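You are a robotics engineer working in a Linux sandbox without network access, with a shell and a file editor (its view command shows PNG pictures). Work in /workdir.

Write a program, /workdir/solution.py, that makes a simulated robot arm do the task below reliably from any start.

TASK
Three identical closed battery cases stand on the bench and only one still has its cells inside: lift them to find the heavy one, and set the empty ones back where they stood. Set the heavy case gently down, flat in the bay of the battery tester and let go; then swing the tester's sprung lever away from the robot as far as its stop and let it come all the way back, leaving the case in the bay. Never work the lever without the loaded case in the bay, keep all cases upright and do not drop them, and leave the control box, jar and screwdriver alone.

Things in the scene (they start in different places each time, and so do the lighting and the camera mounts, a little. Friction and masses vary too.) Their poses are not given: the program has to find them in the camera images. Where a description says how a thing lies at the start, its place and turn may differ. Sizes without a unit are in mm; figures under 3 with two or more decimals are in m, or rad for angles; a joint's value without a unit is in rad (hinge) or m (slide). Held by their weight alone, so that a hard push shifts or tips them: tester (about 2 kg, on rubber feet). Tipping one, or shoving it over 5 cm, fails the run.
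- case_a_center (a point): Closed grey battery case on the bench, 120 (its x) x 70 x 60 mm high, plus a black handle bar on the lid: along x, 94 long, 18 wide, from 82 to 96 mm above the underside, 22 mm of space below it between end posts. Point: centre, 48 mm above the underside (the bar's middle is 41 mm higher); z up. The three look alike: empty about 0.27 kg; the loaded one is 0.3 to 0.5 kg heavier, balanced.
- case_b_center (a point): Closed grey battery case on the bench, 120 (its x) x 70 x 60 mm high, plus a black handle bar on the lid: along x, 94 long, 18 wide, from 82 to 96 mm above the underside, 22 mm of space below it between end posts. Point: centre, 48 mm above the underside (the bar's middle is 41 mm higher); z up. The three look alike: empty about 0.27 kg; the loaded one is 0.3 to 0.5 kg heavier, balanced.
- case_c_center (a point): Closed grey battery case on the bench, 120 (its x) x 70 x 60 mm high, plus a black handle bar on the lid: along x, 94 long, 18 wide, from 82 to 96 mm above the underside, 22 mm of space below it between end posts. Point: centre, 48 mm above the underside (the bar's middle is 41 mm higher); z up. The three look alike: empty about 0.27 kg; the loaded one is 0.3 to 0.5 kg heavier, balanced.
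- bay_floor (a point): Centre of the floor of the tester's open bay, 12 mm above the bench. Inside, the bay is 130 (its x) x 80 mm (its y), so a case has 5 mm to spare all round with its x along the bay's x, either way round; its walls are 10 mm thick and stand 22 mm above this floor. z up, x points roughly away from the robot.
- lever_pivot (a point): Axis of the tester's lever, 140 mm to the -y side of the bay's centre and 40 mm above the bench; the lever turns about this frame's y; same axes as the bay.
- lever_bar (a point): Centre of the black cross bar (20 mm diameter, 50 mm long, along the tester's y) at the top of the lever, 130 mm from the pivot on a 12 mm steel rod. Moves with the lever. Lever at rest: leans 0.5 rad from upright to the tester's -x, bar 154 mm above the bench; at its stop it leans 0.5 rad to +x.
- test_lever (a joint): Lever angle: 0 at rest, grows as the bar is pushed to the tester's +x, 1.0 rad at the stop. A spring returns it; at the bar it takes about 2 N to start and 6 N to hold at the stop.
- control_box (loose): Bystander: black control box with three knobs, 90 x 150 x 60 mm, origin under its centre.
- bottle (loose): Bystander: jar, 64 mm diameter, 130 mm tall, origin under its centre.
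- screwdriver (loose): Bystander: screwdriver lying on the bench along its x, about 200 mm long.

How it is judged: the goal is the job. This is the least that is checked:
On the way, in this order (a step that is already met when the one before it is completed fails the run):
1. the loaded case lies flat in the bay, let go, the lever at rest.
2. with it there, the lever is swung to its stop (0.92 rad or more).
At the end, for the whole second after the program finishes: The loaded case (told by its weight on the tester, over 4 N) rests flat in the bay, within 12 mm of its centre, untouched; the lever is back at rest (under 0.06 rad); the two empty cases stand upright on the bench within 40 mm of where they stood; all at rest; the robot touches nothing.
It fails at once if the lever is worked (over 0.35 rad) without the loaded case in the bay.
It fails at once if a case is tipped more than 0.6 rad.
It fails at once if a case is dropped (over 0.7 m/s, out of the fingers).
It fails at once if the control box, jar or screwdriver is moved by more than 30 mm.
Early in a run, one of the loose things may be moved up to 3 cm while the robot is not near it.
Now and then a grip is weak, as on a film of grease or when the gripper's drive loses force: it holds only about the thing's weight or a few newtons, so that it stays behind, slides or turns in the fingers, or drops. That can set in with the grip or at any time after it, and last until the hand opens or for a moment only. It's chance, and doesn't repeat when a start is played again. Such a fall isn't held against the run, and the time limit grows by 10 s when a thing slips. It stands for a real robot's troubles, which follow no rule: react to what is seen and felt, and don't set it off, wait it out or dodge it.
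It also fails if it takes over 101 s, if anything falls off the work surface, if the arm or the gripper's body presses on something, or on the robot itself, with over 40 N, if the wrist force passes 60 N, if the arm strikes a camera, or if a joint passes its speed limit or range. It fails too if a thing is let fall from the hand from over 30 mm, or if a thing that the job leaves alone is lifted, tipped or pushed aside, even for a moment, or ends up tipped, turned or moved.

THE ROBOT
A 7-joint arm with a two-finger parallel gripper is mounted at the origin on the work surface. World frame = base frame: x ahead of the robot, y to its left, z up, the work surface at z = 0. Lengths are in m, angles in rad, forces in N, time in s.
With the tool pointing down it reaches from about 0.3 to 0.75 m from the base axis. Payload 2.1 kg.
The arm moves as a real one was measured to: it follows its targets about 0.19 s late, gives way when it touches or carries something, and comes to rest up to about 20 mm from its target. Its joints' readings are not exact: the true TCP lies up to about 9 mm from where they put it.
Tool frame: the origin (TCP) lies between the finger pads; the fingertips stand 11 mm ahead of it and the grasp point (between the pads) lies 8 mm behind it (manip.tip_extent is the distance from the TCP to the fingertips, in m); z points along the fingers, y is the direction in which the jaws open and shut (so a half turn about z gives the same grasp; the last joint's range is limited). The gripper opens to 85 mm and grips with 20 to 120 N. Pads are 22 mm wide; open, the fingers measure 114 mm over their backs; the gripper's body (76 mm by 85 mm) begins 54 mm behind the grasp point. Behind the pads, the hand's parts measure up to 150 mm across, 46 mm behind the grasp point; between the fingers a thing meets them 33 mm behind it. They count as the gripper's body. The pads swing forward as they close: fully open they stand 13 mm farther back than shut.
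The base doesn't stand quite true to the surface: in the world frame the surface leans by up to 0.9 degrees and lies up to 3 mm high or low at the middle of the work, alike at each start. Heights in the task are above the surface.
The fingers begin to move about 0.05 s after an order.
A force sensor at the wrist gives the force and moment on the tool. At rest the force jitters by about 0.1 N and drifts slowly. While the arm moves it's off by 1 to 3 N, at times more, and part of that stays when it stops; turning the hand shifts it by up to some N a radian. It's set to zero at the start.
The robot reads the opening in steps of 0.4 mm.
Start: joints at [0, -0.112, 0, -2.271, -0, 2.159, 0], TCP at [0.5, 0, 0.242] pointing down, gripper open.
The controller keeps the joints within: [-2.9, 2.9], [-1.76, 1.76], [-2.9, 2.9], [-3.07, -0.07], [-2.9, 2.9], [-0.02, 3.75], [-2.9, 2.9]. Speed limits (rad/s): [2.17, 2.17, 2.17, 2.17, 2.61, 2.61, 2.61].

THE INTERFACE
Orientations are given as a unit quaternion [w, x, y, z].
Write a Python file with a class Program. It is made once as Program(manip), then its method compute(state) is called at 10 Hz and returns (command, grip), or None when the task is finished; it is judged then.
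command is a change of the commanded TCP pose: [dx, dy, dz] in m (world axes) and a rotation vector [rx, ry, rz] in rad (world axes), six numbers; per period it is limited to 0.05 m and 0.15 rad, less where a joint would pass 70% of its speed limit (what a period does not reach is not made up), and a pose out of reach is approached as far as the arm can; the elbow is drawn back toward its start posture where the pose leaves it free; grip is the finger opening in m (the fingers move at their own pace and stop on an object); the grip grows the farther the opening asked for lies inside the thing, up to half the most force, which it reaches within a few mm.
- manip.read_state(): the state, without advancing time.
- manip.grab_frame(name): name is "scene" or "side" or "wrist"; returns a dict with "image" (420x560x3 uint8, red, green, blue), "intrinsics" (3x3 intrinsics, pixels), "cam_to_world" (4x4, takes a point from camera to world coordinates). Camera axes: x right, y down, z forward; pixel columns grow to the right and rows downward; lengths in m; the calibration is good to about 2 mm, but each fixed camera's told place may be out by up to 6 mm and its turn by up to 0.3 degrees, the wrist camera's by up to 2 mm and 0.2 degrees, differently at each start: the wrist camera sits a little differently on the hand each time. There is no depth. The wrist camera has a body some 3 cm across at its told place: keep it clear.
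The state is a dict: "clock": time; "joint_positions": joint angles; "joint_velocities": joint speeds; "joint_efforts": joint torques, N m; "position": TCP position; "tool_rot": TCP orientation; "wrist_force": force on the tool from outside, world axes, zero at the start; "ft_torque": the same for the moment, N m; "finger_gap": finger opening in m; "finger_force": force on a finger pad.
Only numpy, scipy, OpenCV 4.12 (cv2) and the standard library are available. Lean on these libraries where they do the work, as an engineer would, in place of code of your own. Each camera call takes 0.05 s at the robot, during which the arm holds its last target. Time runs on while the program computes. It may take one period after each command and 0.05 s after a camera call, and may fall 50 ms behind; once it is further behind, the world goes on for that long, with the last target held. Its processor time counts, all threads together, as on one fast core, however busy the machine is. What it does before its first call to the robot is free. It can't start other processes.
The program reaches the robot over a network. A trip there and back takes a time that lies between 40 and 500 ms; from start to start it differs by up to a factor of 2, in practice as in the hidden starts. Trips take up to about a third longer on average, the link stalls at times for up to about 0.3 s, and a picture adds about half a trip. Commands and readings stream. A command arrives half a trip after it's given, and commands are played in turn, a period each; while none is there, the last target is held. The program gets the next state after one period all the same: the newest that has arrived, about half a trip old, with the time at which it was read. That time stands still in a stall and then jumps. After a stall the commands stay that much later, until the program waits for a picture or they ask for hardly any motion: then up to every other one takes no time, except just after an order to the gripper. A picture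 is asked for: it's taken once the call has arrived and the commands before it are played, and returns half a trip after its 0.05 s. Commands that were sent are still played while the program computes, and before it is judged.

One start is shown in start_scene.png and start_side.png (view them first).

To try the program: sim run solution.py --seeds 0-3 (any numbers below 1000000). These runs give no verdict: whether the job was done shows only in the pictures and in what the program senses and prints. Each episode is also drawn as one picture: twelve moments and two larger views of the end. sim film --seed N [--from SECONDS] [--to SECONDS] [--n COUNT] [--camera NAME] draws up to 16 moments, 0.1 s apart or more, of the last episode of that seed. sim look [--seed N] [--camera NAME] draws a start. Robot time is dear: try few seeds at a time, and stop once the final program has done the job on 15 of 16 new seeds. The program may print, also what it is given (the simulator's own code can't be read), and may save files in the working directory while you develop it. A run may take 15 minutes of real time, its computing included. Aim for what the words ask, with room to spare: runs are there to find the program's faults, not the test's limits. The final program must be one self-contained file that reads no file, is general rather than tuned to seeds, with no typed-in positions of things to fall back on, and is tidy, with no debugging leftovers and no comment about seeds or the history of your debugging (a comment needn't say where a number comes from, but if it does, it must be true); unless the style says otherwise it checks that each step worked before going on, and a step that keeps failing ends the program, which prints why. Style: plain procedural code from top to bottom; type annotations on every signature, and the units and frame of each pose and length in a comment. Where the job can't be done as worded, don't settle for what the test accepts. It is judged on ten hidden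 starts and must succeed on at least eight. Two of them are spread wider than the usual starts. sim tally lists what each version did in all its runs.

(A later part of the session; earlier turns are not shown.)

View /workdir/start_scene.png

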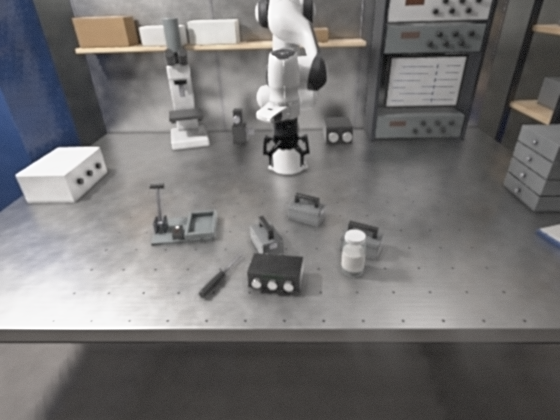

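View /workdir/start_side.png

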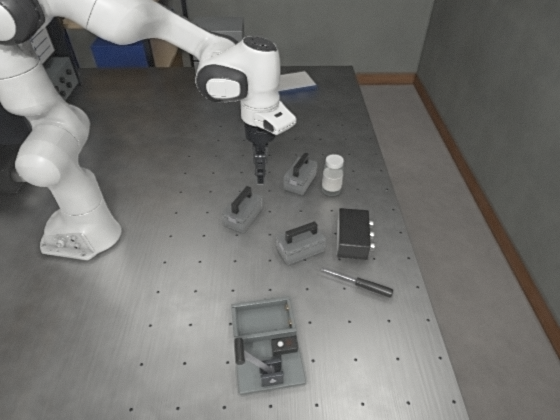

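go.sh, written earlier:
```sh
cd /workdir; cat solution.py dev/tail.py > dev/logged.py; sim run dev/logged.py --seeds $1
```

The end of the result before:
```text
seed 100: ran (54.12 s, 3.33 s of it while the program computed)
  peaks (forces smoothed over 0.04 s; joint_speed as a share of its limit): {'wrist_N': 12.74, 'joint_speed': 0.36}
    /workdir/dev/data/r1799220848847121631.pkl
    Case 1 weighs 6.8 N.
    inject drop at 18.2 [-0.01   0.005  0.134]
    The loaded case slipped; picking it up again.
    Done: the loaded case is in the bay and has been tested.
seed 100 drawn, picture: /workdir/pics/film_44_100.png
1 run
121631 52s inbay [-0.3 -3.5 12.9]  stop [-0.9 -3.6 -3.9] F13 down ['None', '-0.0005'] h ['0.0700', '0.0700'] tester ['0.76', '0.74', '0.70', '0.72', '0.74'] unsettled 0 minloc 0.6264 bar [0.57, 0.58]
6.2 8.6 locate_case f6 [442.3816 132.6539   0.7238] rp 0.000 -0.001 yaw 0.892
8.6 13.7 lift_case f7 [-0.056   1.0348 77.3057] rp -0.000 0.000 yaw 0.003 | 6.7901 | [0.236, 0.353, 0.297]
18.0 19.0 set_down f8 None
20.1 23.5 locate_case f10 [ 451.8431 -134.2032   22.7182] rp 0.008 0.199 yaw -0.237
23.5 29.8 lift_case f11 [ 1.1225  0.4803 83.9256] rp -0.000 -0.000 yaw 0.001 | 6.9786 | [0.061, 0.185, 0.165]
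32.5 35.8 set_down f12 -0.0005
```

```bash
cd /workdir && cat solution.py
```

```bash
cd /workdir && sim tally; cat dev/go.sh; cat dev/sum.py; ls dev
```

```text
"""Find the loaded battery case by weight, seat it in the tester's bay and work the tester's lever.

Things are located by laying the edges of box models on the camera pictures. Poses are 4x4
matrices with lengths in m; angles are in rad, forces in N, times in s. "World" is the robot's base
frame, levelled by sight so that the bench is its plane z = 0. Every step that moves the arm is a
generator that yields one command per period and is sent the next state.
"""
from dataclasses import dataclass, field
from typing import Any, Callable, Generator, NamedTuple, Optional, Sequence

import cv2
import numpy as np
from scipy import ndimage, optimize
from scipy.spatial.transform import Rotation

Array = np.ndarray
Command = tuple[Array, float]
Step = Generator[Command, dict, Any]

# A shape is a set of boxes [x0, x1, y0, y1, z0, z1] in m in the thing's own frame, whose origin
# lies on the bench under its centre (the tester's: under the bay's centre) and whose z points up.
CASE = np.array([[-.060, .060, -.035, .035, .000, .060],      # body
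                 [-.047, .047, -.009, .009, .082, .096],      # handle bar
                 [-.047, -.035, -.009, .009, .060, .082],     # handle posts
                 [.035, .047, -.009, .009, .060, .082]])
TESTER = np.array([[-.075, .075, -.165, .050, .003, .012],    # base plate
                   [-.075, .075, .040, .050, .012, .034],     # bay walls
                   [-.075, .075, -.050, -.040, .012, .034],
                   [-.075, -.065, -.040, .040, .012, .034],
                   [.065, .075, -.040, .040, .012, .034],
                   [.010, .067, -.090, -.063, .012, .036],    # lamp housing
                   [-.025, .025, -.159, -.152, .012, .055],   # cheeks of the lever's pivot
                   [-.025, .025, -.128, -.121, .012, .055],
                   [-.0723, -.0523, -.165, -.115, .154, .154]])   # lever bar at rest, from above
CONTROL_BOX = np.array([[-.045, .045, -.075, .075, .000, .060]])
JAR = np.array([[-.032, .032, -.032, .032, .000, .130]])
LEVER_SPACE = np.array([[-.075, .075, -.165, -.115, .000, .180]])   # tester frame
BEVEL = 0.0007                                    # rounded edges show this far inside a box, m
HOLE_PITCH = 0.1                                  # of the square grid of holes in the bench, m
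BAY_FLOOR, BAY_RIM = 0.012, 0.034                 # heights in the tester frame, m
LEVER_PIVOT = np.array([0.0, -0.140, 0.040])      # tester frame, m
LEVER_LENGTH = 0.130                              # pivot to the bar's centre, m
LEVER_LEAN = 0.5                                  # from upright, at rest and at the stop, rad

# Tool poses are pointing down: DOWN is the tool's turn in the frame of the thing it works on.
DOWN = np.diag([1.0, -1.0, -1.0, 1.0])
GRASP_HEIGHT = 0.080    # TCP above a case's underside: fingertips 9 mm above the lid, m
HOVER_HEIGHT = 0.195    # TCP above the bench: fingertips clear of the jar and the lever, m
WEIGH_HEIGHT = 0.040    # lift that takes the pads off the handle of a case that stays behind, m
CARRY_HEIGHT = 0.070    # a carried case's underside above the bench, m
BEHIND_BAR = (-0.021, 0, -0.002)   # TCP from the bar's centre as the pads touch; tester frame, m
OPEN, AJAR, SHUT = 0.085, 0.040, 0.008   # finger openings: to look, to pass a handle, to grip, m
STRADDLE = 0.018        # finger opening that passes the lever's rod and meets its bar, m
HANDLE_GAP = (0.013, 0.023)   # finger openings that mean the handle is held, m
FIRM = 20.0             # least pad force of a sound grip, N
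HEAVY = 4.1             # between an empty case (2.6) and the lightest loaded one (5.6), N

# Wrist-camera stations from which to look for the cases: TCP, world frame, m.
SURVEY_STATIONS = [(0.52, 0.08, 0.48), (0.53, 0.30, 0.42), (0.40, 0.15, 0.44), (0.62, 0.08, 0.40),
                   (0.50, -0.15, 0.44)]
BENCH_CENTRE, BENCH_REACH = (0.58, 0.0, 0.0), (0.36, 0.58)   # searched area, world frame, m

# Where the gripper shows in the wrist picture, open and closed on a handle, pixels.
OPEN_OUTLINE = np.array([[0, 420], [65, 335], [135, 325], [190, 262], [230, 262], [230, 335],
                         [290, 375], [440, 375], [428, 262], [475, 262], [560, 325], [560, 420]])
SHUT_OUTLINE = np.array([[60, 420], [130, 310], [240, 275], [270, 236], [400, 236], [450, 275],
                         [560, 310], [560, 420]])

# Model of the arm: links (modified Denavit-Hartenberg: a and d in m, twist in rad), springs in
# the joints (N m/rad) and at the flange (N/m, N m/rad), and the joints' dry friction (N m).
LINKS = [(0, 0.333, 0), (0, 0, -np.pi / 2), (0, 0.316, np.pi / 2), (0.0825, 0, np.pi / 2),
         (-0.0825, 0.384, -np.pi / 2), (0, 0, np.pi / 2), (0.088, 0, np.pi / 2)]
FLANGE = 0.107   # along the last joint's axis, m
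SENSOR = 0.245   # from the TCP back to the point the wrist moment is taken about, m
JOINT_SPRINGS = np.diag([40.0, 30, 50, 25, 35, 25, 10])
FLANGE_SPRINGS = np.diag([750.0, 750, 750, 15, 15, 15])
FRICTION = np.array([0.6, 1.8, 0.4, 1.2, 0.6, 0.65, 0.5])

PERIOD = 0.1                          # s
CELL = 0.003                          # grid of the coarse search, m
PROFILE = np.arange(-20, 20.1, 0.5)   # offsets across an edge, pixels
GOOD_FIT = 0.43                       # least edge score of a thing that is really there
SURE_FIT = 0.54                       # the same, over three cameras, to count a case as found
TRIES = 4

# Parts of the pose error [x, y, z, rx, ry, rz] (world axes) that the servo works off.
ALL, NOTHING = np.ones(6), np.zeros(6)
LEVEL = np.array([1, 1, 0, 1, 1, 1])    # while going up or down
TRAVEL = np.array([0, 0, 1, 1, 1, 1])   # while going sideways
HEIGHT = np.array([0, 0, 1, 0, 0, 0])   # while pushing the lever


class Failure(Exception):
    """A step that could not be made to work."""


class View(NamedTuple):
    image: Array    # log brightness per colour
    valid: Array    # 1 where the picture is not covered by the gripper
    matrix: Array   # 3x4, world point in m -> pixel
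    camera: Array   # camera pose, world frame


class Hold(NamedTuple):
    in_hand: Array   # pose of the held case, tool frame
    weight: float    # N
    tare: Array      # wrist force with the hand empty, world axes, N


@dataclass
class Arm:
    manip: Any
    state: dict
    sent: Array           # the TCP pose commanded so far, the robot's base frame
    trail: list[Array]    # the TCP pose wanted in each period so far, world frame
    forces: list[Array]   # the wrist force in each period so far, N
    bias: Array = field(default_factory=lambda: np.zeros(6))     # servo's offset, world; m, rad
    heading: Array = field(default_factory=lambda: np.zeros(7))  # each joint's direction, -1..1
    base: Array = field(default_factory=lambda: np.eye(4))       # the robot's base, world frame
    mount: Array = field(default_factory=lambda: np.eye(4))      # the wrist camera, tool frame
    grip: float = OPEN    # finger opening asked for, m
    fresh: bool = True    # False while the link stalls
    lag: int = 4          # periods until a command shows in the state


@dataclass
class Scene:
    tester: Array        # world frame
    cases: list[Array]   # where each was last seen, world frame
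    bystanders: list[tuple[Array, Array]]   # shape and world pose


# ------------------------------------------------------------------ poses

def make_pose(position: Sequence[float], yaw: float = 0.0) -> Array:
    """Upright pose from a position in m and a turn about z in rad."""
    pose = np.eye(4)
    pose[:3, :3] = Rotation.from_rotvec([0, 0, yaw]).as_matrix()
    pose[:3, 3] = position
    return pose


def yaw_of(pose: Array) -> float:
    """Heading of a pose's x axis about its parent's z, rad."""
    return float(np.arctan2(pose[1, 0], pose[0, 0]))


def upright(pose: Array) -> Array:
    """The pose without its tilt."""
    return make_pose(pose[:3, 3], yaw_of(pose))


def tilt_of(pose: Array) -> float:
    """Angle between a pose's z and its parent's, rad."""
    return float(np.arccos(min(1.0, pose[2, 2])))


def shifted(pose: Array, change: Sequence[float]) -> Array:
    """The pose after a change [shift in m, rotation vector in rad] along its parent's axes."""
    result = pose.copy()
    result[:3, :3] = Rotation.from_rotvec(change[3:]).as_matrix() @ pose[:3, :3]
    result[:3, 3] += change[:3]
    return result


def difference(goal: Array, pose: Array) -> Array:
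    """The change [shift in m, rotation vector in rad], parent's axes, that takes pose to goal."""
    turn = Rotation.from_matrix(goal[:3, :3] @ pose[:3, :3].T).as_rotvec()
    return np.r_[goal[:3, 3] - pose[:3, 3], turn]


def raised(pose: Array, height: float) -> Array:
    """A world pose moved up by `height` m."""
    return make_pose([0, 0, height]) @ pose


def distance(first: Array, second: Array) -> float:
    """Level distance between two world poses, m."""
    return float(np.linalg.norm(first[:2, 3] - second[:2, 3]))


def facing(case: Array, yaw: float) -> Array:
    """A case's world pose, or the same half a turn round, whichever heads nearer `yaw` (rad)."""
    return case if np.cos(yaw_of(case) - yaw) >= 0 else case @ make_pose([0, 0, 0], np.pi)


def transform(pose: Array, points: Array) -> Array:
    """Points (m) taken from a pose's own frame to its parent's."""
    return points @ pose[:3, :3].T + pose[:3, 3]


# ------------------------------------------------------------------ vision

def make_view(frame: dict, base: Array, covered: Optional[Array]) -> View:
    """Prepare a camera frame for edge matching. `base` is the world pose of the robot's base
    frame; `covered` outlines pixels to leave out."""
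    image = cv2.GaussianBlur(np.log(frame["image"].astype(np.float32) + 12), (0, 0), 0.7)
    valid = np.zeros(image.shape[:2], np.float32)
    valid[3:-3, 3:-3] = 1
    if covered is not None:
        cv2.fillPoly(valid, [covered], 0)
    camera = base @ frame["cam_to_world"]
    return View(image, valid, frame["intrinsics"] @ np.linalg.inv(camera)[:3], camera)


def project(view: View, points: Array) -> Array:
    """Pixels of points given in the world frame in m."""
    rays = points @ view.matrix[:, :3].T + view.matrix[:, 3]
    return rays[..., :2] / np.maximum(rays[..., 2:], 1e-3)


def sample(image: Array, pixels: Array) -> Array:
    """Interpolated picture values at a 2-D array of pixels; 0 outside the picture."""
    return cv2.remap(image, pixels.astype(np.float32), None, cv2.INTER_LINEAR)


def bench_plane(view: View) -> Optional[Array]:
    """The least tilt and lift that takes the plane z = 0 of the view's world frame to the bench,
    as a pose, from the bench's grid of holes; None if too few of them show."""
    grey = view.image.mean(axis=2)
    dark = cv2.GaussianBlur(grey, (0, 0), 5) - cv2.GaussianBlur(grey, (0, 0), 0.8) > 0.13
    _, _, stats, centres = cv2.connectedComponentsWithStats((dark * view.valid).astype(np.uint8))
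    width, height, area = stats[:, 2:].T
    is_round = (abs(width - height) < 3) & (area > 0.6 * width * height)
    holes = centres[is_round & (area > 5) & (width < 10)]
    if len(holes) < 12:
        return None
    places = cv2.perspectiveTransform(holes[None], np.linalg.inv(view.matrix[:, [0, 1, 3]]))[0]
    phase = np.angle(np.exp(2j * np.pi * places / HOLE_PITCH).mean(axis=0)) / (2 * np.pi)
    grid = np.c_[(np.rint(places / HOLE_PITCH - phase) + phase) * HOLE_PITCH, np.zeros(len(holes))]

    def misses(change: Array) -> Array:
        return (project(view, transform(shifted(np.eye(4), change), grid)) - holes).ravel()

    change = np.zeros(6)
    for pixels in (3.0, 0.5):
        change = optimize.least_squares(misses, change, loss="cauchy", f_scale=pixels).x
    if (np.linalg.norm(misses(change).reshape(-1, 2), axis=1) < 1).sum() < 12:
        return None
    return shifted(np.eye(4), change * [0, 0, 1, 1, 1, 0])


def edge_pieces(shape: Array, length: float) -> tuple[Array, Array]:
    """Cut a shape's edges in pieces about `length` m long: middles and spans, own frame, m."""
    middles, spans = [], []
    for box in shape.reshape(-1, 3, 2):
        for axis in range(3):
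            u, v = (axis + 1) % 3, (axis + 2) % 3
            size = box[axis, 1] - box[axis, 0]
            count = max(1, round(size / length))
            for at_u in box[u]:
                for at_v in box[v]:
                    middle = np.zeros((count, 3))
                    middle[:, axis] = box[axis, 0] + (np.arange(count) + 0.5) * size / count
                    middle[:, u], middle[:, v] = at_u, at_v
                    middles.append(middle)
                    spans.append(np.tile(np.eye(3)[axis] * size / count, (count, 1)))
    return np.vstack(middles), np.vstack(spans)


def hidden(view: View, points: Array, shape: Array, pose: Array, margin: float) -> Array:
    """Which world points (m) a shape at a world pose, grown by `margin` m, hides in the view."""
    to_shape = np.linalg.inv(pose)
    eye = transform(to_shape, view.camera[:3, 3])
    ray = (transform(to_shape, points) - eye + 1e-9)[:, None]
    low, high = (shape[:, 0::2] - margin - eye) / ray, (shape[:, 1::2] + margin - eye) / ray
    enter, leave = np.minimum(low, high).max(axis=2), np.maximum(low, high).min(axis=2)
    return ((enter < leave) & (enter < 1) & (leave > 0)).any(axis=1)


def edge_evidence(view: View, shape: Array, pose: Array,
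                  cases: Sequence[Array]) -> tuple[Array, Array]:
    """For each visible edge piece of a shape at a world pose: the picture's edge strength along
    PROFILE, and the pixels it moves across itself per m or rad of a change of the pose in its own
    frame. `cases` are the world poses of cases that may hide it."""
    thick = np.repeat(shape[:, 1::2] > shape[:, 0::2], 2, axis=1)
    shape = shape + np.tile([BEVEL, -BEVEL], 3) * thick
    middles, spans = edge_pieces(shape, 0.012)
    points = transform(pose, middles)
    centre = project(view, points)
    along = project(view, transform(pose, middles + spans)) - centre
    size = np.linalg.norm(along, axis=1)
    seen = (sample(view.valid, centre[None])[0] > 0.99) & (size > 2)
    seen &= ~hidden(view, points, shape, pose, -0.0004)
    for case in cases:
        seen &= ~hidden(view, points, CASE, case, 0.003)
    if not seen.any():
        return np.zeros((0, len(PROFILE)), np.float32), np.zeros((0, 6))
    middles, centre, along = middles[seen], centre[seen], along[seen]
    normal = along[:, ::-1] * [1, -1] / size[seen, None]
    line = centre[:, None] + PROFILE[:, None] * normal[:, None]
    strips = [line + part * along[:, None] for part in np.linspace(-0.42, 0.42, 7)]
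    shade = np.mean([sample(view.image, strip) for strip in strips], axis=0)
    valid = np.min([sample(view.valid, strip) for strip in strips[::3]], axis=0) > 0.99
    slope = np.linalg.norm(np.gradient(shade, 0.5, axis=1), axis=2) * valid
    strength = ndimage.gaussian_filter1d(np.log1p(slope / 0.008), 3, axis=1)
    strength -= 0.7 * ndimage.uniform_filter1d(strength, 31, axis=1)
< truncated lines 298-764 >
...ere."""
    hover = grasp @ make_pose([0, 0, GRASP_HEIGHT - HOVER_HEIGHT])   # back along the fingers, m
    close = grasp @ make_pose([0, 0, -0.06])
    arm.grip = AJAR
    if distance(arm.trail[-1], grasp) > 0.03:
        yield from glide(arm, hover, 0.2, NOTHING)
    yield from glide(arm, close, 0.15, NOTHING)
    free = force(arm, 5)

    def bumped() -> bool:
        return bool(np.linalg.norm(force(arm, 2) - free) > 4.5)

    if (yield from glide(arm, grasp, 0.06, LEVEL, bumped)):
        yield from settle(arm, 0.0025, 1.0)
    return not bumped() and np.linalg.norm(difference(grasp, tcp(arm))[:3]) < 0.01


def lift_case(arm: Arm, scene: Scene, index: int) -> Step:
    """Grip the case just located by its handle, lift it clear and weigh it: returns the Hold."""
    for attempt in range(TRIES):
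        case = (yield from locate_case(arm, scene, index)) if attempt else scene.cases[index]
        grasp = case @ raised(DOWN, GRASP_HEIGHT)
        if not (yield from reach_handle(arm, grasp)):
            print("The fingers did not get down to the handle.")
            yield from back_off(arm)
            continue
        yield from wait(arm, 2)
        tare = force(arm, 3)
        arm.grip = SHUT
        for _ in range(arm.lag + 15):
            yield from wait(arm, 1)
            if arm.state["finger_gap"] < HANDLE_GAP[1]:
                break
        yield from wait(arm, 2)
        if has_handle(arm):
            yield from glide(arm, raised(grasp, WEIGH_HEIGHT), 0.05, LEVEL)
            yield from settle(arm, 0.006, 1.5)
            in_hand = case_in_hand(arm, look(arm))
            yield from wait(arm, 4)
            weight = float(tare[2] - force(arm, 4)[2])
            firm = has_handle(arm) and arm.state["finger_force"] > FIRM and weight > 1.5
            if firm and in_hand is not None and in_hand[2, 3] < GRASP_HEIGHT + 0.008:
                return Hold(in_hand, weight, tare)
            loose = Hold(np.linalg.inv(grasp) @ case, max(weight, 2.0), tare)
            yield from set_down(arm, loose, case)
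        print("The grip did not hold.")
        yield from back_off(arm)
    raise Failure("a case will not stay in the fingers")


def bezier(controls: Array, parts: Array) -> Array:
    """Points of cubic curves, given their four control points, at parts 0..1 of the way."""
    rest = 1 - parts
    weights = [rest ** 3, 3 * rest ** 2 * parts, 3 * rest * parts ** 2, parts ** 3]
    return np.stack(weights, axis=-1) @ controls


def plan_carry(start: Array, goal: Array,
               obstacles: Sequence[tuple[Array, Array]]) -> tuple[Array, float]:
    """A course for a case between two world poses: control points (x, y in m, yaw in rad; world
    frame) and the height of its underside, m. It bends round the obstacles (shape, world pose), so
    that a case that slips has not far to fall, and goes over them only if there is no way round."""
    straight = np.linspace([*start[:2, 3], yaw_of(start)],
                           [*goal[:2, 3], yaw_of(start) + difference(goal, start)[5]], 4)
    controls = np.tile(straight, (1500, 1, 1))
    controls[:, 1:3] += (np.random.default_rng(0).uniform(-1, 1, (1500, 2, 3)) * [0.3, 0.3, 0.8]
                         * np.linspace(0, 1, 1500)[:, None, None] ** 0.5)
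    courses = bezier(controls, np.linspace(0, 1, 24))
    radii = np.linalg.norm(courses[..., :2], axis=2)
    nearest, farthest = min(0.34, radii[0].min()), max(0.73, radii[0].max())   # from the base, m
    usable = (radii.min(axis=1) >= nearest) & (radii.max(axis=1) <= farthest)
    height = CARRY_HEIGHT
    for shape, pose in obstacles:
        top = shape[:, 5].max()
        gaps = clearance(courses[..., :2], courses[..., 2], shape, pose)
        # Of other cases only the handles stand as high as a carried one; tall things need more.
        least, ample = (0.025, 0.045) if top > 0.1 else (0.01, 0.02)   # m
        room = np.clip(gaps[0, [0, -1]].min() - 0.004, least, ample)
        clear = gaps.min(axis=1) > room
        usable &= clear
        if not clear[0]:
            height = max(height, top + 0.03)
    if not usable.any():
        return straight, height
    lengths = np.linalg.norm(np.diff(courses, axis=1) * [1, 1, 0.1], axis=2).sum(axis=1)
    return controls[np.where(usable, lengths, np.inf).argmin()], CARRY_HEIGHT


def carry(arm: Arm, scene: Scene, index: int, hold: Hold, place: Array) -> Step:
    """Carry the held case to CARRY_HEIGHT over a place on the bench (world pose). Returns
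    whether it is still held."""
    obstacles = [(CASE, case) for number, case in enumerate(scene.cases) if number != index]
    controls, height = plan_carry(upright(arm.trail[-1] @ hold.in_hand), upright(place),
                                  obstacles + scene.bystanders + [(LEVER_SPACE, scene.tester)])

    def pose_at(part: float, level: float = height) -> Array:
        x, y, yaw = bezier(controls, np.array(part))
        return make_pose([x, y, level], yaw) @ np.linalg.inv(hold.in_hand)

    def lost() -> bool:
        return not has_handle(arm)

    yield from glide(arm, pose_at(0), 0.1, LEVEL, lost)
    yield from wait(arm, 2)
    yield from follow(arm, pose_at, 0.13, TRAVEL, lost)
    if height > CARRY_HEIGHT:
        yield from wait(arm, 2)
        yield from glide(arm, pose_at(1, CARRY_HEIGHT), 0.08, LEVEL, lost)
    below = tcp(arm) @ hold.in_hand
    scene.cases[index] = make_pose([*below[:2, 3], 0], yaw_of(below))
    return not lost()


def put_back(arm: Arm, scene: Scene, index: int, hold: Hold) -> Step:
    """Set the case just lifted back where it stood and see that it stands there."""
    home = upright(scene.cases[index])
    for attempt in range(TRIES):
        if attempt == 0 or (yield from carry(arm, scene, index, hold, home)):
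            scene.cases[index] = home
            yield from glide(arm, raised(home, 0.010) @ np.linalg.inv(hold.in_hand), 0.04, LEVEL)
            yield from set_down(arm, hold, home)
        yield from back_off(arm)
        case = yield from locate_case(arm, scene, index)
        if distance(case, home) < 0.02 and tilt_of(case) < 0.1:
            return
        print("The empty case is not where it stood; fetching it again.")
        hold = yield from lift_case(arm, scene, index)
    raise Failure("an empty case cannot be set back")


def find_loaded_case(arm: Arm, scene: Scene) -> Step:
    """Weigh one case after another, setting empty ones back: the loaded one's index and Hold."""
    for index in sorted(range(3), key=lambda number: distance(scene.cases[number], scene.tester)):
        yield from locate_case(arm, scene, index)
        hold = yield from lift_case(arm, scene, index)
        print(f"Case {index + 1} weighs {hold.weight:.1f} N.")
        if hold.weight > HEAVY:
            return index, hold
        yield from put_back(arm, scene, index, hold)
    raise Failure("none of the cases weighs as much as a loaded one")


def bearing_point(arm: Arm, hold: Hold, before: dict) -> Array:
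    """Where the held case's underside is borne (x, y in m, the case's frame), from the change of
    the wrist force and moment since a state in which it hung free."""
    push = force(arm, 3) - before["wrist_force"]
    moment = np.subtract(arm.state["ft_torque"], before["ft_torque"])
    depth = SENSOR + hold.in_hand[2, 3]
    point = np.array([-moment[1] - depth * push[0], moment[0] - depth * push[1], 0])
    return (point @ (tcp(arm) @ hold.in_hand)[:3, :3])[:2] / max(push[2], 1)


def lower_into_bay(arm: Arm, scene: Scene, index: int, hold: Hold) -> Step:
    """Line the case held over the bay up with it by sight and lower it until the floor bears it
    or it leaves the fingers. Returns whether the floor was felt."""
    aside = np.zeros(2)   # away from a wall that was met; tester frame, m
    for _ in range(TRIES):
        yield from settle(arm, 0.004, 0.8)
        view = look(arm)
        hanging = arm.state
        in_hand = case_in_hand(arm, view)
        if not has_handle(arm):
            return False
        if in_hand is not None:
            hold = hold._replace(in_hand=in_hand)
        to_tool = np.linalg.inv(hold.in_hand)
        held = view.camera @ np.linalg.inv(arm.mount) @ hold.in_hand
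        tester, score = refit_tester(view, scene.tester, 0.045, [held])
        if score > GOOD_FIT:
            scene.tester = tester
        bay = upright(scene.tester) @ make_pose([*aside, 0])
        scene.cases[index] = seat = raised(bay, BAY_FLOOR)
        if distance(held, bay) < 0.015:
            yield from glide(arm, raised(bay, CARRY_HEIGHT - 0.012) @ to_tool, 0.03, LEVEL)
            height = yield from set_down(arm, hold, seat)
            if height is None or height < (BAY_RIM - BAY_FLOOR) / 2:
                return height is not None
            print("The case caught on the bay's wall.")
            side = bearing_point(arm, hold, hanging) / CASE[0, [1, 3]]
            aside -= 0.005 * side / np.abs(side).max()
        yield from glide(arm, raised(bay, CARRY_HEIGHT) @ to_tool, 0.05, NOTHING)
    raise Failure("the case does not go into the bay")


def sits_in_bay(case: Array, tester: Array) -> bool:
    """Whether a case lies flat on the bay's floor; both are world poses."""
    offset = np.linalg.inv(tester) @ facing(case, yaw_of(tester))
    return bool(np.abs(offset[:2, 3]).max() < 0.009 and abs(offset[2, 3] - BAY_FLOOR) < 0.007
                and tilt_of(offset) < 0.1 and abs(yaw_of(offset)) < 0.12)


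def inspect_tester(arm: Arm, scene: Scene, index: int) -> Step:
    """Look at the tester, bring its pose up to date and see that its lever is at rest. Returns
    whether the case is seen sitting in the bay."""
    case = scene.cases[index]
    view, tester, score = yield from look_at_tester(arm, scene.tester, [case])
    if score < GOOD_FIT:
        raise Failure("the tester is no longer to be seen")
    scene.tester = tester
    bar, score = fit([view], TESTER[-1:], tester, (0.012, 0.004, 0, 0, 0, 0))
    if score < GOOD_FIT / 3 or distance(bar, tester) > 0.006:
        raise Failure("the lever is not seen at rest")
    fits = best_cases([view], [case], (0.008, 0.008, 0.003, 0.01, 0.01, 0.08))
    return bool(fits) and sits_in_bay(fits[0][0], tester)


def load_bay(arm: Arm, scene: Scene, index: int, hold: Hold) -> Step:
    """Set the held case in the bay, let go and see that it sits there."""
    for _ in range(TRIES):
        seated = ((yield from carry(arm, scene, index, hold, scene.tester))
                  and (yield from lower_into_bay(arm, scene, index, hold)))
        yield from back_off(arm)
        if seated and (yield from inspect_tester(arm, scene, index)):
            return
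        # Only a case that was felt to meet the floor counts as seated, however it looks.
        print("The loaded case " + ("is not seen seated" if seated else "slipped")
              + "; picking it up again.")
        yield from locate_case(arm, scene, index)
        hold = yield from lift_case(arm, scene, index)
        if hold.weight < HEAVY:
            raise Failure("the case picked up again is not the loaded one")
    raise Failure("the loaded case does not end up in the bay")


# ------------------------------------------------------------------ the lever

def pushing_pose(tester: Array, angle: float) -> Array:
    """World TCP pose at which the fingers' edges touch the lever's bar at a lever angle (rad)."""
    lean = angle - LEVER_LEAN
    bar = LEVER_PIVOT + LEVER_LENGTH * np.array([np.sin(lean), 0, np.cos(lean)])
    return tester @ make_pose(bar + BEHIND_BAR) @ DOWN


def push_to_stop(arm: Arm, tester: Array) -> Step:
    """Swing the lever forward until its stop is felt, and ease it back. `tester` is a world pose.
    Returns whether the stop was met where it should be."""
    forward = tester[:3, 0]
    ready = pushing_pose(tester, 0) @ make_pose([-0.018, 0, 0])   # short of the bar; tool frame, m
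    arm.grip = STRADDLE
    yield from glide(arm, raised(ready, 0.045), 0.2, NOTHING)
    yield from glide(arm, ready, 0.05, LEVEL)
    yield from settle(arm, 0.004, 1.0)
    tare = force(arm, 2)

    def push() -> float:
        return float((tare - force(arm, 3)) @ forward)

    def jammed() -> bool:
        return bool(np.linalg.norm(force(arm, 2) - tare) > 11)

    angle, at_stop = 0.0, False
    if not jammed():
        yield from glide(arm, pushing_pose(tester, 0), 0.04, NOTHING)
        yield from follow(arm, lambda part: pushing_pose(tester, 0.92 * part), 0.05, HEIGHT, jammed)
        yield from wait(arm, arm.lag + 2)
        reached = transform(np.linalg.inv(tester), arm.trail[-1][:3, 3])
        angle = LEVER_LEAN + np.arcsin((reached[0] - BEHIND_BAR[0]) / LEVER_LENGTH)
        # Creep on until the force rises over the spring's.
        spring = push()
        while angle < 1.3 and push() < spring + 2.0 and not jammed():
            angle += 0.04 / arm.lag
            yield from tick(arm, pushing_pose(tester, angle), NOTHING)
        yield from wait(arm, arm.lag)
        short = (pushing_pose(tester, 2 * LEVER_LEAN)[:3, 3] - tcp(arm)[:3, 3]) @ forward
        at_stop = abs(short) < 0.006 and push() > spring + 1.5
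    yield from follow(arm, lambda part: pushing_pose(tester, angle * (1 - part)), 0.06, NOTHING)
    yield from glide(arm, ready, 0.04, NOTHING)
    yield from wait(arm, 2)
    yield from glide(arm, raised(ready, 0.07), 0.15, NOTHING)
    return at_stop


def work_lever(arm: Arm, scene: Scene, index: int) -> Step:
    """Push the lever to its stop and let it come all the way back."""
    for _ in range(TRIES):
        at_stop = yield from push_to_stop(arm, upright(scene.tester))
        if not (yield from inspect_tester(arm, scene, index)):
            raise Failure("the loaded case is no longer seen in the bay")
        if at_stop:
            return
        print("The lever's stop was not felt where it should be.")
    raise Failure("the lever does not reach its stop")


# ------------------------------------------------------------------ the job

def do_job(manip: Any) -> Step:
    """The whole task, from top to bottom."""
    state = manip.read_state()
    start = state_pose(state)
    arm = Arm(manip, state, start, [start], [np.array(state["wrist_force"])])
    try:
        scene = yield from survey(arm)
        index, hold = yield from find_loaded_case(arm, scene)
        yield from load_bay(arm, scene, index, hold)
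        yield from work_lever(arm, scene, index)
        print("Done: the loaded case is in the bay and has been tested.")
    except Failure as failure:
        print(f"Stopped: {failure}.")


class Program:
    def __init__(self, manip: Any) -> None:
        cv2.setNumThreads(1)
        self.job = do_job(manip)
        self.started = False

    def compute(self, state: dict) -> Optional[Command]:
        try:
            command = self.job.send(state if self.started else None)
        except StopIteration:
            return None
        self.started = True
        return command
```

```text
versions 1-1: 2 runs
version 2, dev/logged.py: 1 runs, on seeds 2; peak wrist force 20 N, highest fall 0 mm, largest shift of a thing to be left alone 6 mm
version 3, dev/logged.py: 1 runs, on seeds 2; peak wrist force 13 N, highest fall 1 mm, largest shift of a thing to be left alone 455 mm
version 4, dev/logged.py: 1 runs, on seeds 1; peak wrist force 11 N, highest fall 0 mm, largest shift of a thing to be left alone 339 mm
version 5, dev/logged.py: 1 runs, on seeds 5; peak wrist force 11 N, highest fall 1 mm, largest shift of a thing to be left alone 309 mm
version 6, dev/surv.py: 24 runs, on seeds 10-33; peak wrist force 2 N, highest fall 0 mm, largest shift of a thing to be left alone 0 mm
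version 7, dev/logged.py: 8 runs, on seeds 100-107; peak wrist force 13 N, highest fall 2 mm, largest shift of a thing to be left alone 534 mm
version 8, dev/inj_106.py: 1 runs, on seeds 106; peak wrist force 11 N, highest fall 0 mm, largest shift of a thing to be left alone 230 mm
version 9, dev/inj_107.py: 1 runs, on seeds 107; peak wrist force 11 N, highest fall 0 mm, largest shift of a thing to be left alone 184 mm
version 10, dev/inj_102.py: 1 runs, on seeds 102; peak wrist force 13 N, highest fall 28 mm, largest shift of a thing to be left alone 292 mm
version 11, dev/inj_106.py: 1 runs, on seeds 106; peak wrist force 11 N, highest fall 5 mm, largest shift of a thing to be left alone 230 mm
version 12, dev/inj_100.py: 1 runs, on seeds 100; peak wrist force 12 N, highest fall 14 mm, largest shift of a thing to be left alone 268 mm
version 13, dev/inj_100.py: 1 runs, on seeds 100; peak wrist force 13 N, highest fall 14 mm, largest shift of a thing to be left alone 268 mm
The program as it stands hasn't run.
cd /workdir; cat solution.py dev/tail.py > dev/logged.py; sim run dev/logged.py --seeds $1
from ld import *
import solution as S
for fn in sorted(glob.glob('/workdir/dev/data/r*.pkl'))[int(sys.argv[1]):]:
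    L=load(fn); ev=L['ev']; g=lambda n:[e for e in ev if e[2]==n]
    P=lambda t:S.make_pose(np.array(t[t.index('[')+1:t.index(']')].split(),float)/1000,float(t.split('yaw')[1].split('|')[0]))
    o=[]
    if g('sits_in_bay'):
        d=np.linalg.inv(P(g('refit_tester')[-1][3]))@P(g('best_cases')[-1][3]); o=np.round(d[:3,3]*1000,1)
    tk=L['ticks']; stop=''
    for e in g('push_to_stop'):
        T=P([x for x in g('refit_tester') if x[1]<=e[0]+.01][-1][3]); seg=[t for t in tk if e[0]+2<t[0]['clock']<e[1]]
        X=np.array([(np.linalg.inv(T)@L['base'][-1]@S.state_pose(t[0]))[:3,3] for t in seg]); k=X[:,0].argmax()
        stop+=f" stop {np.round((X[k]-[.0413,-.14,.152])*1000,1)} F{max(np.linalg.norm(t[0]['wrist_force']) for t in seg):.0f}"
    cl=np.array([t[0]['clock'] for t in tk])
    print(fn[-10:-4],f"{cl[-1]:.0f}s",'inbay',o,stop,'down',[e[3] for e in g('set_down')],'h',[e[3][-6:] for e in g('plan_carry')],'tester',[e[3][-6:-2] for e in g('refit_tester')],'unsettled',sum(e[3]=='False' for e in g('settle')),
      'minloc',min(float(e[3].split('|')[1]) if e[3] else 0 for e in g('best_cases')),'bar',[round(f[4],2) for f in L['fits'] if f[1]==1])
collect.py
data
draw.py
ev.py
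eval.pkl
fake.py
fp.py
fr.py
fr2.py
go.sh
inj.py
inj_100.py
inj_102.py
inj_106.py
inj_107.py
ld.py
lean.py
logged.py
m2.py
mk.py
model.py
ov.py
p1.py
p2.py
p3.py
p4.py
p5.py
p6.py
p7.py
p8.py
show.py
sum.py
surv.py
sv.py
t1.py
t2.py
tail.py
tq.py
truth.py
ts.py
ts2.py
vision.py
z.py
```

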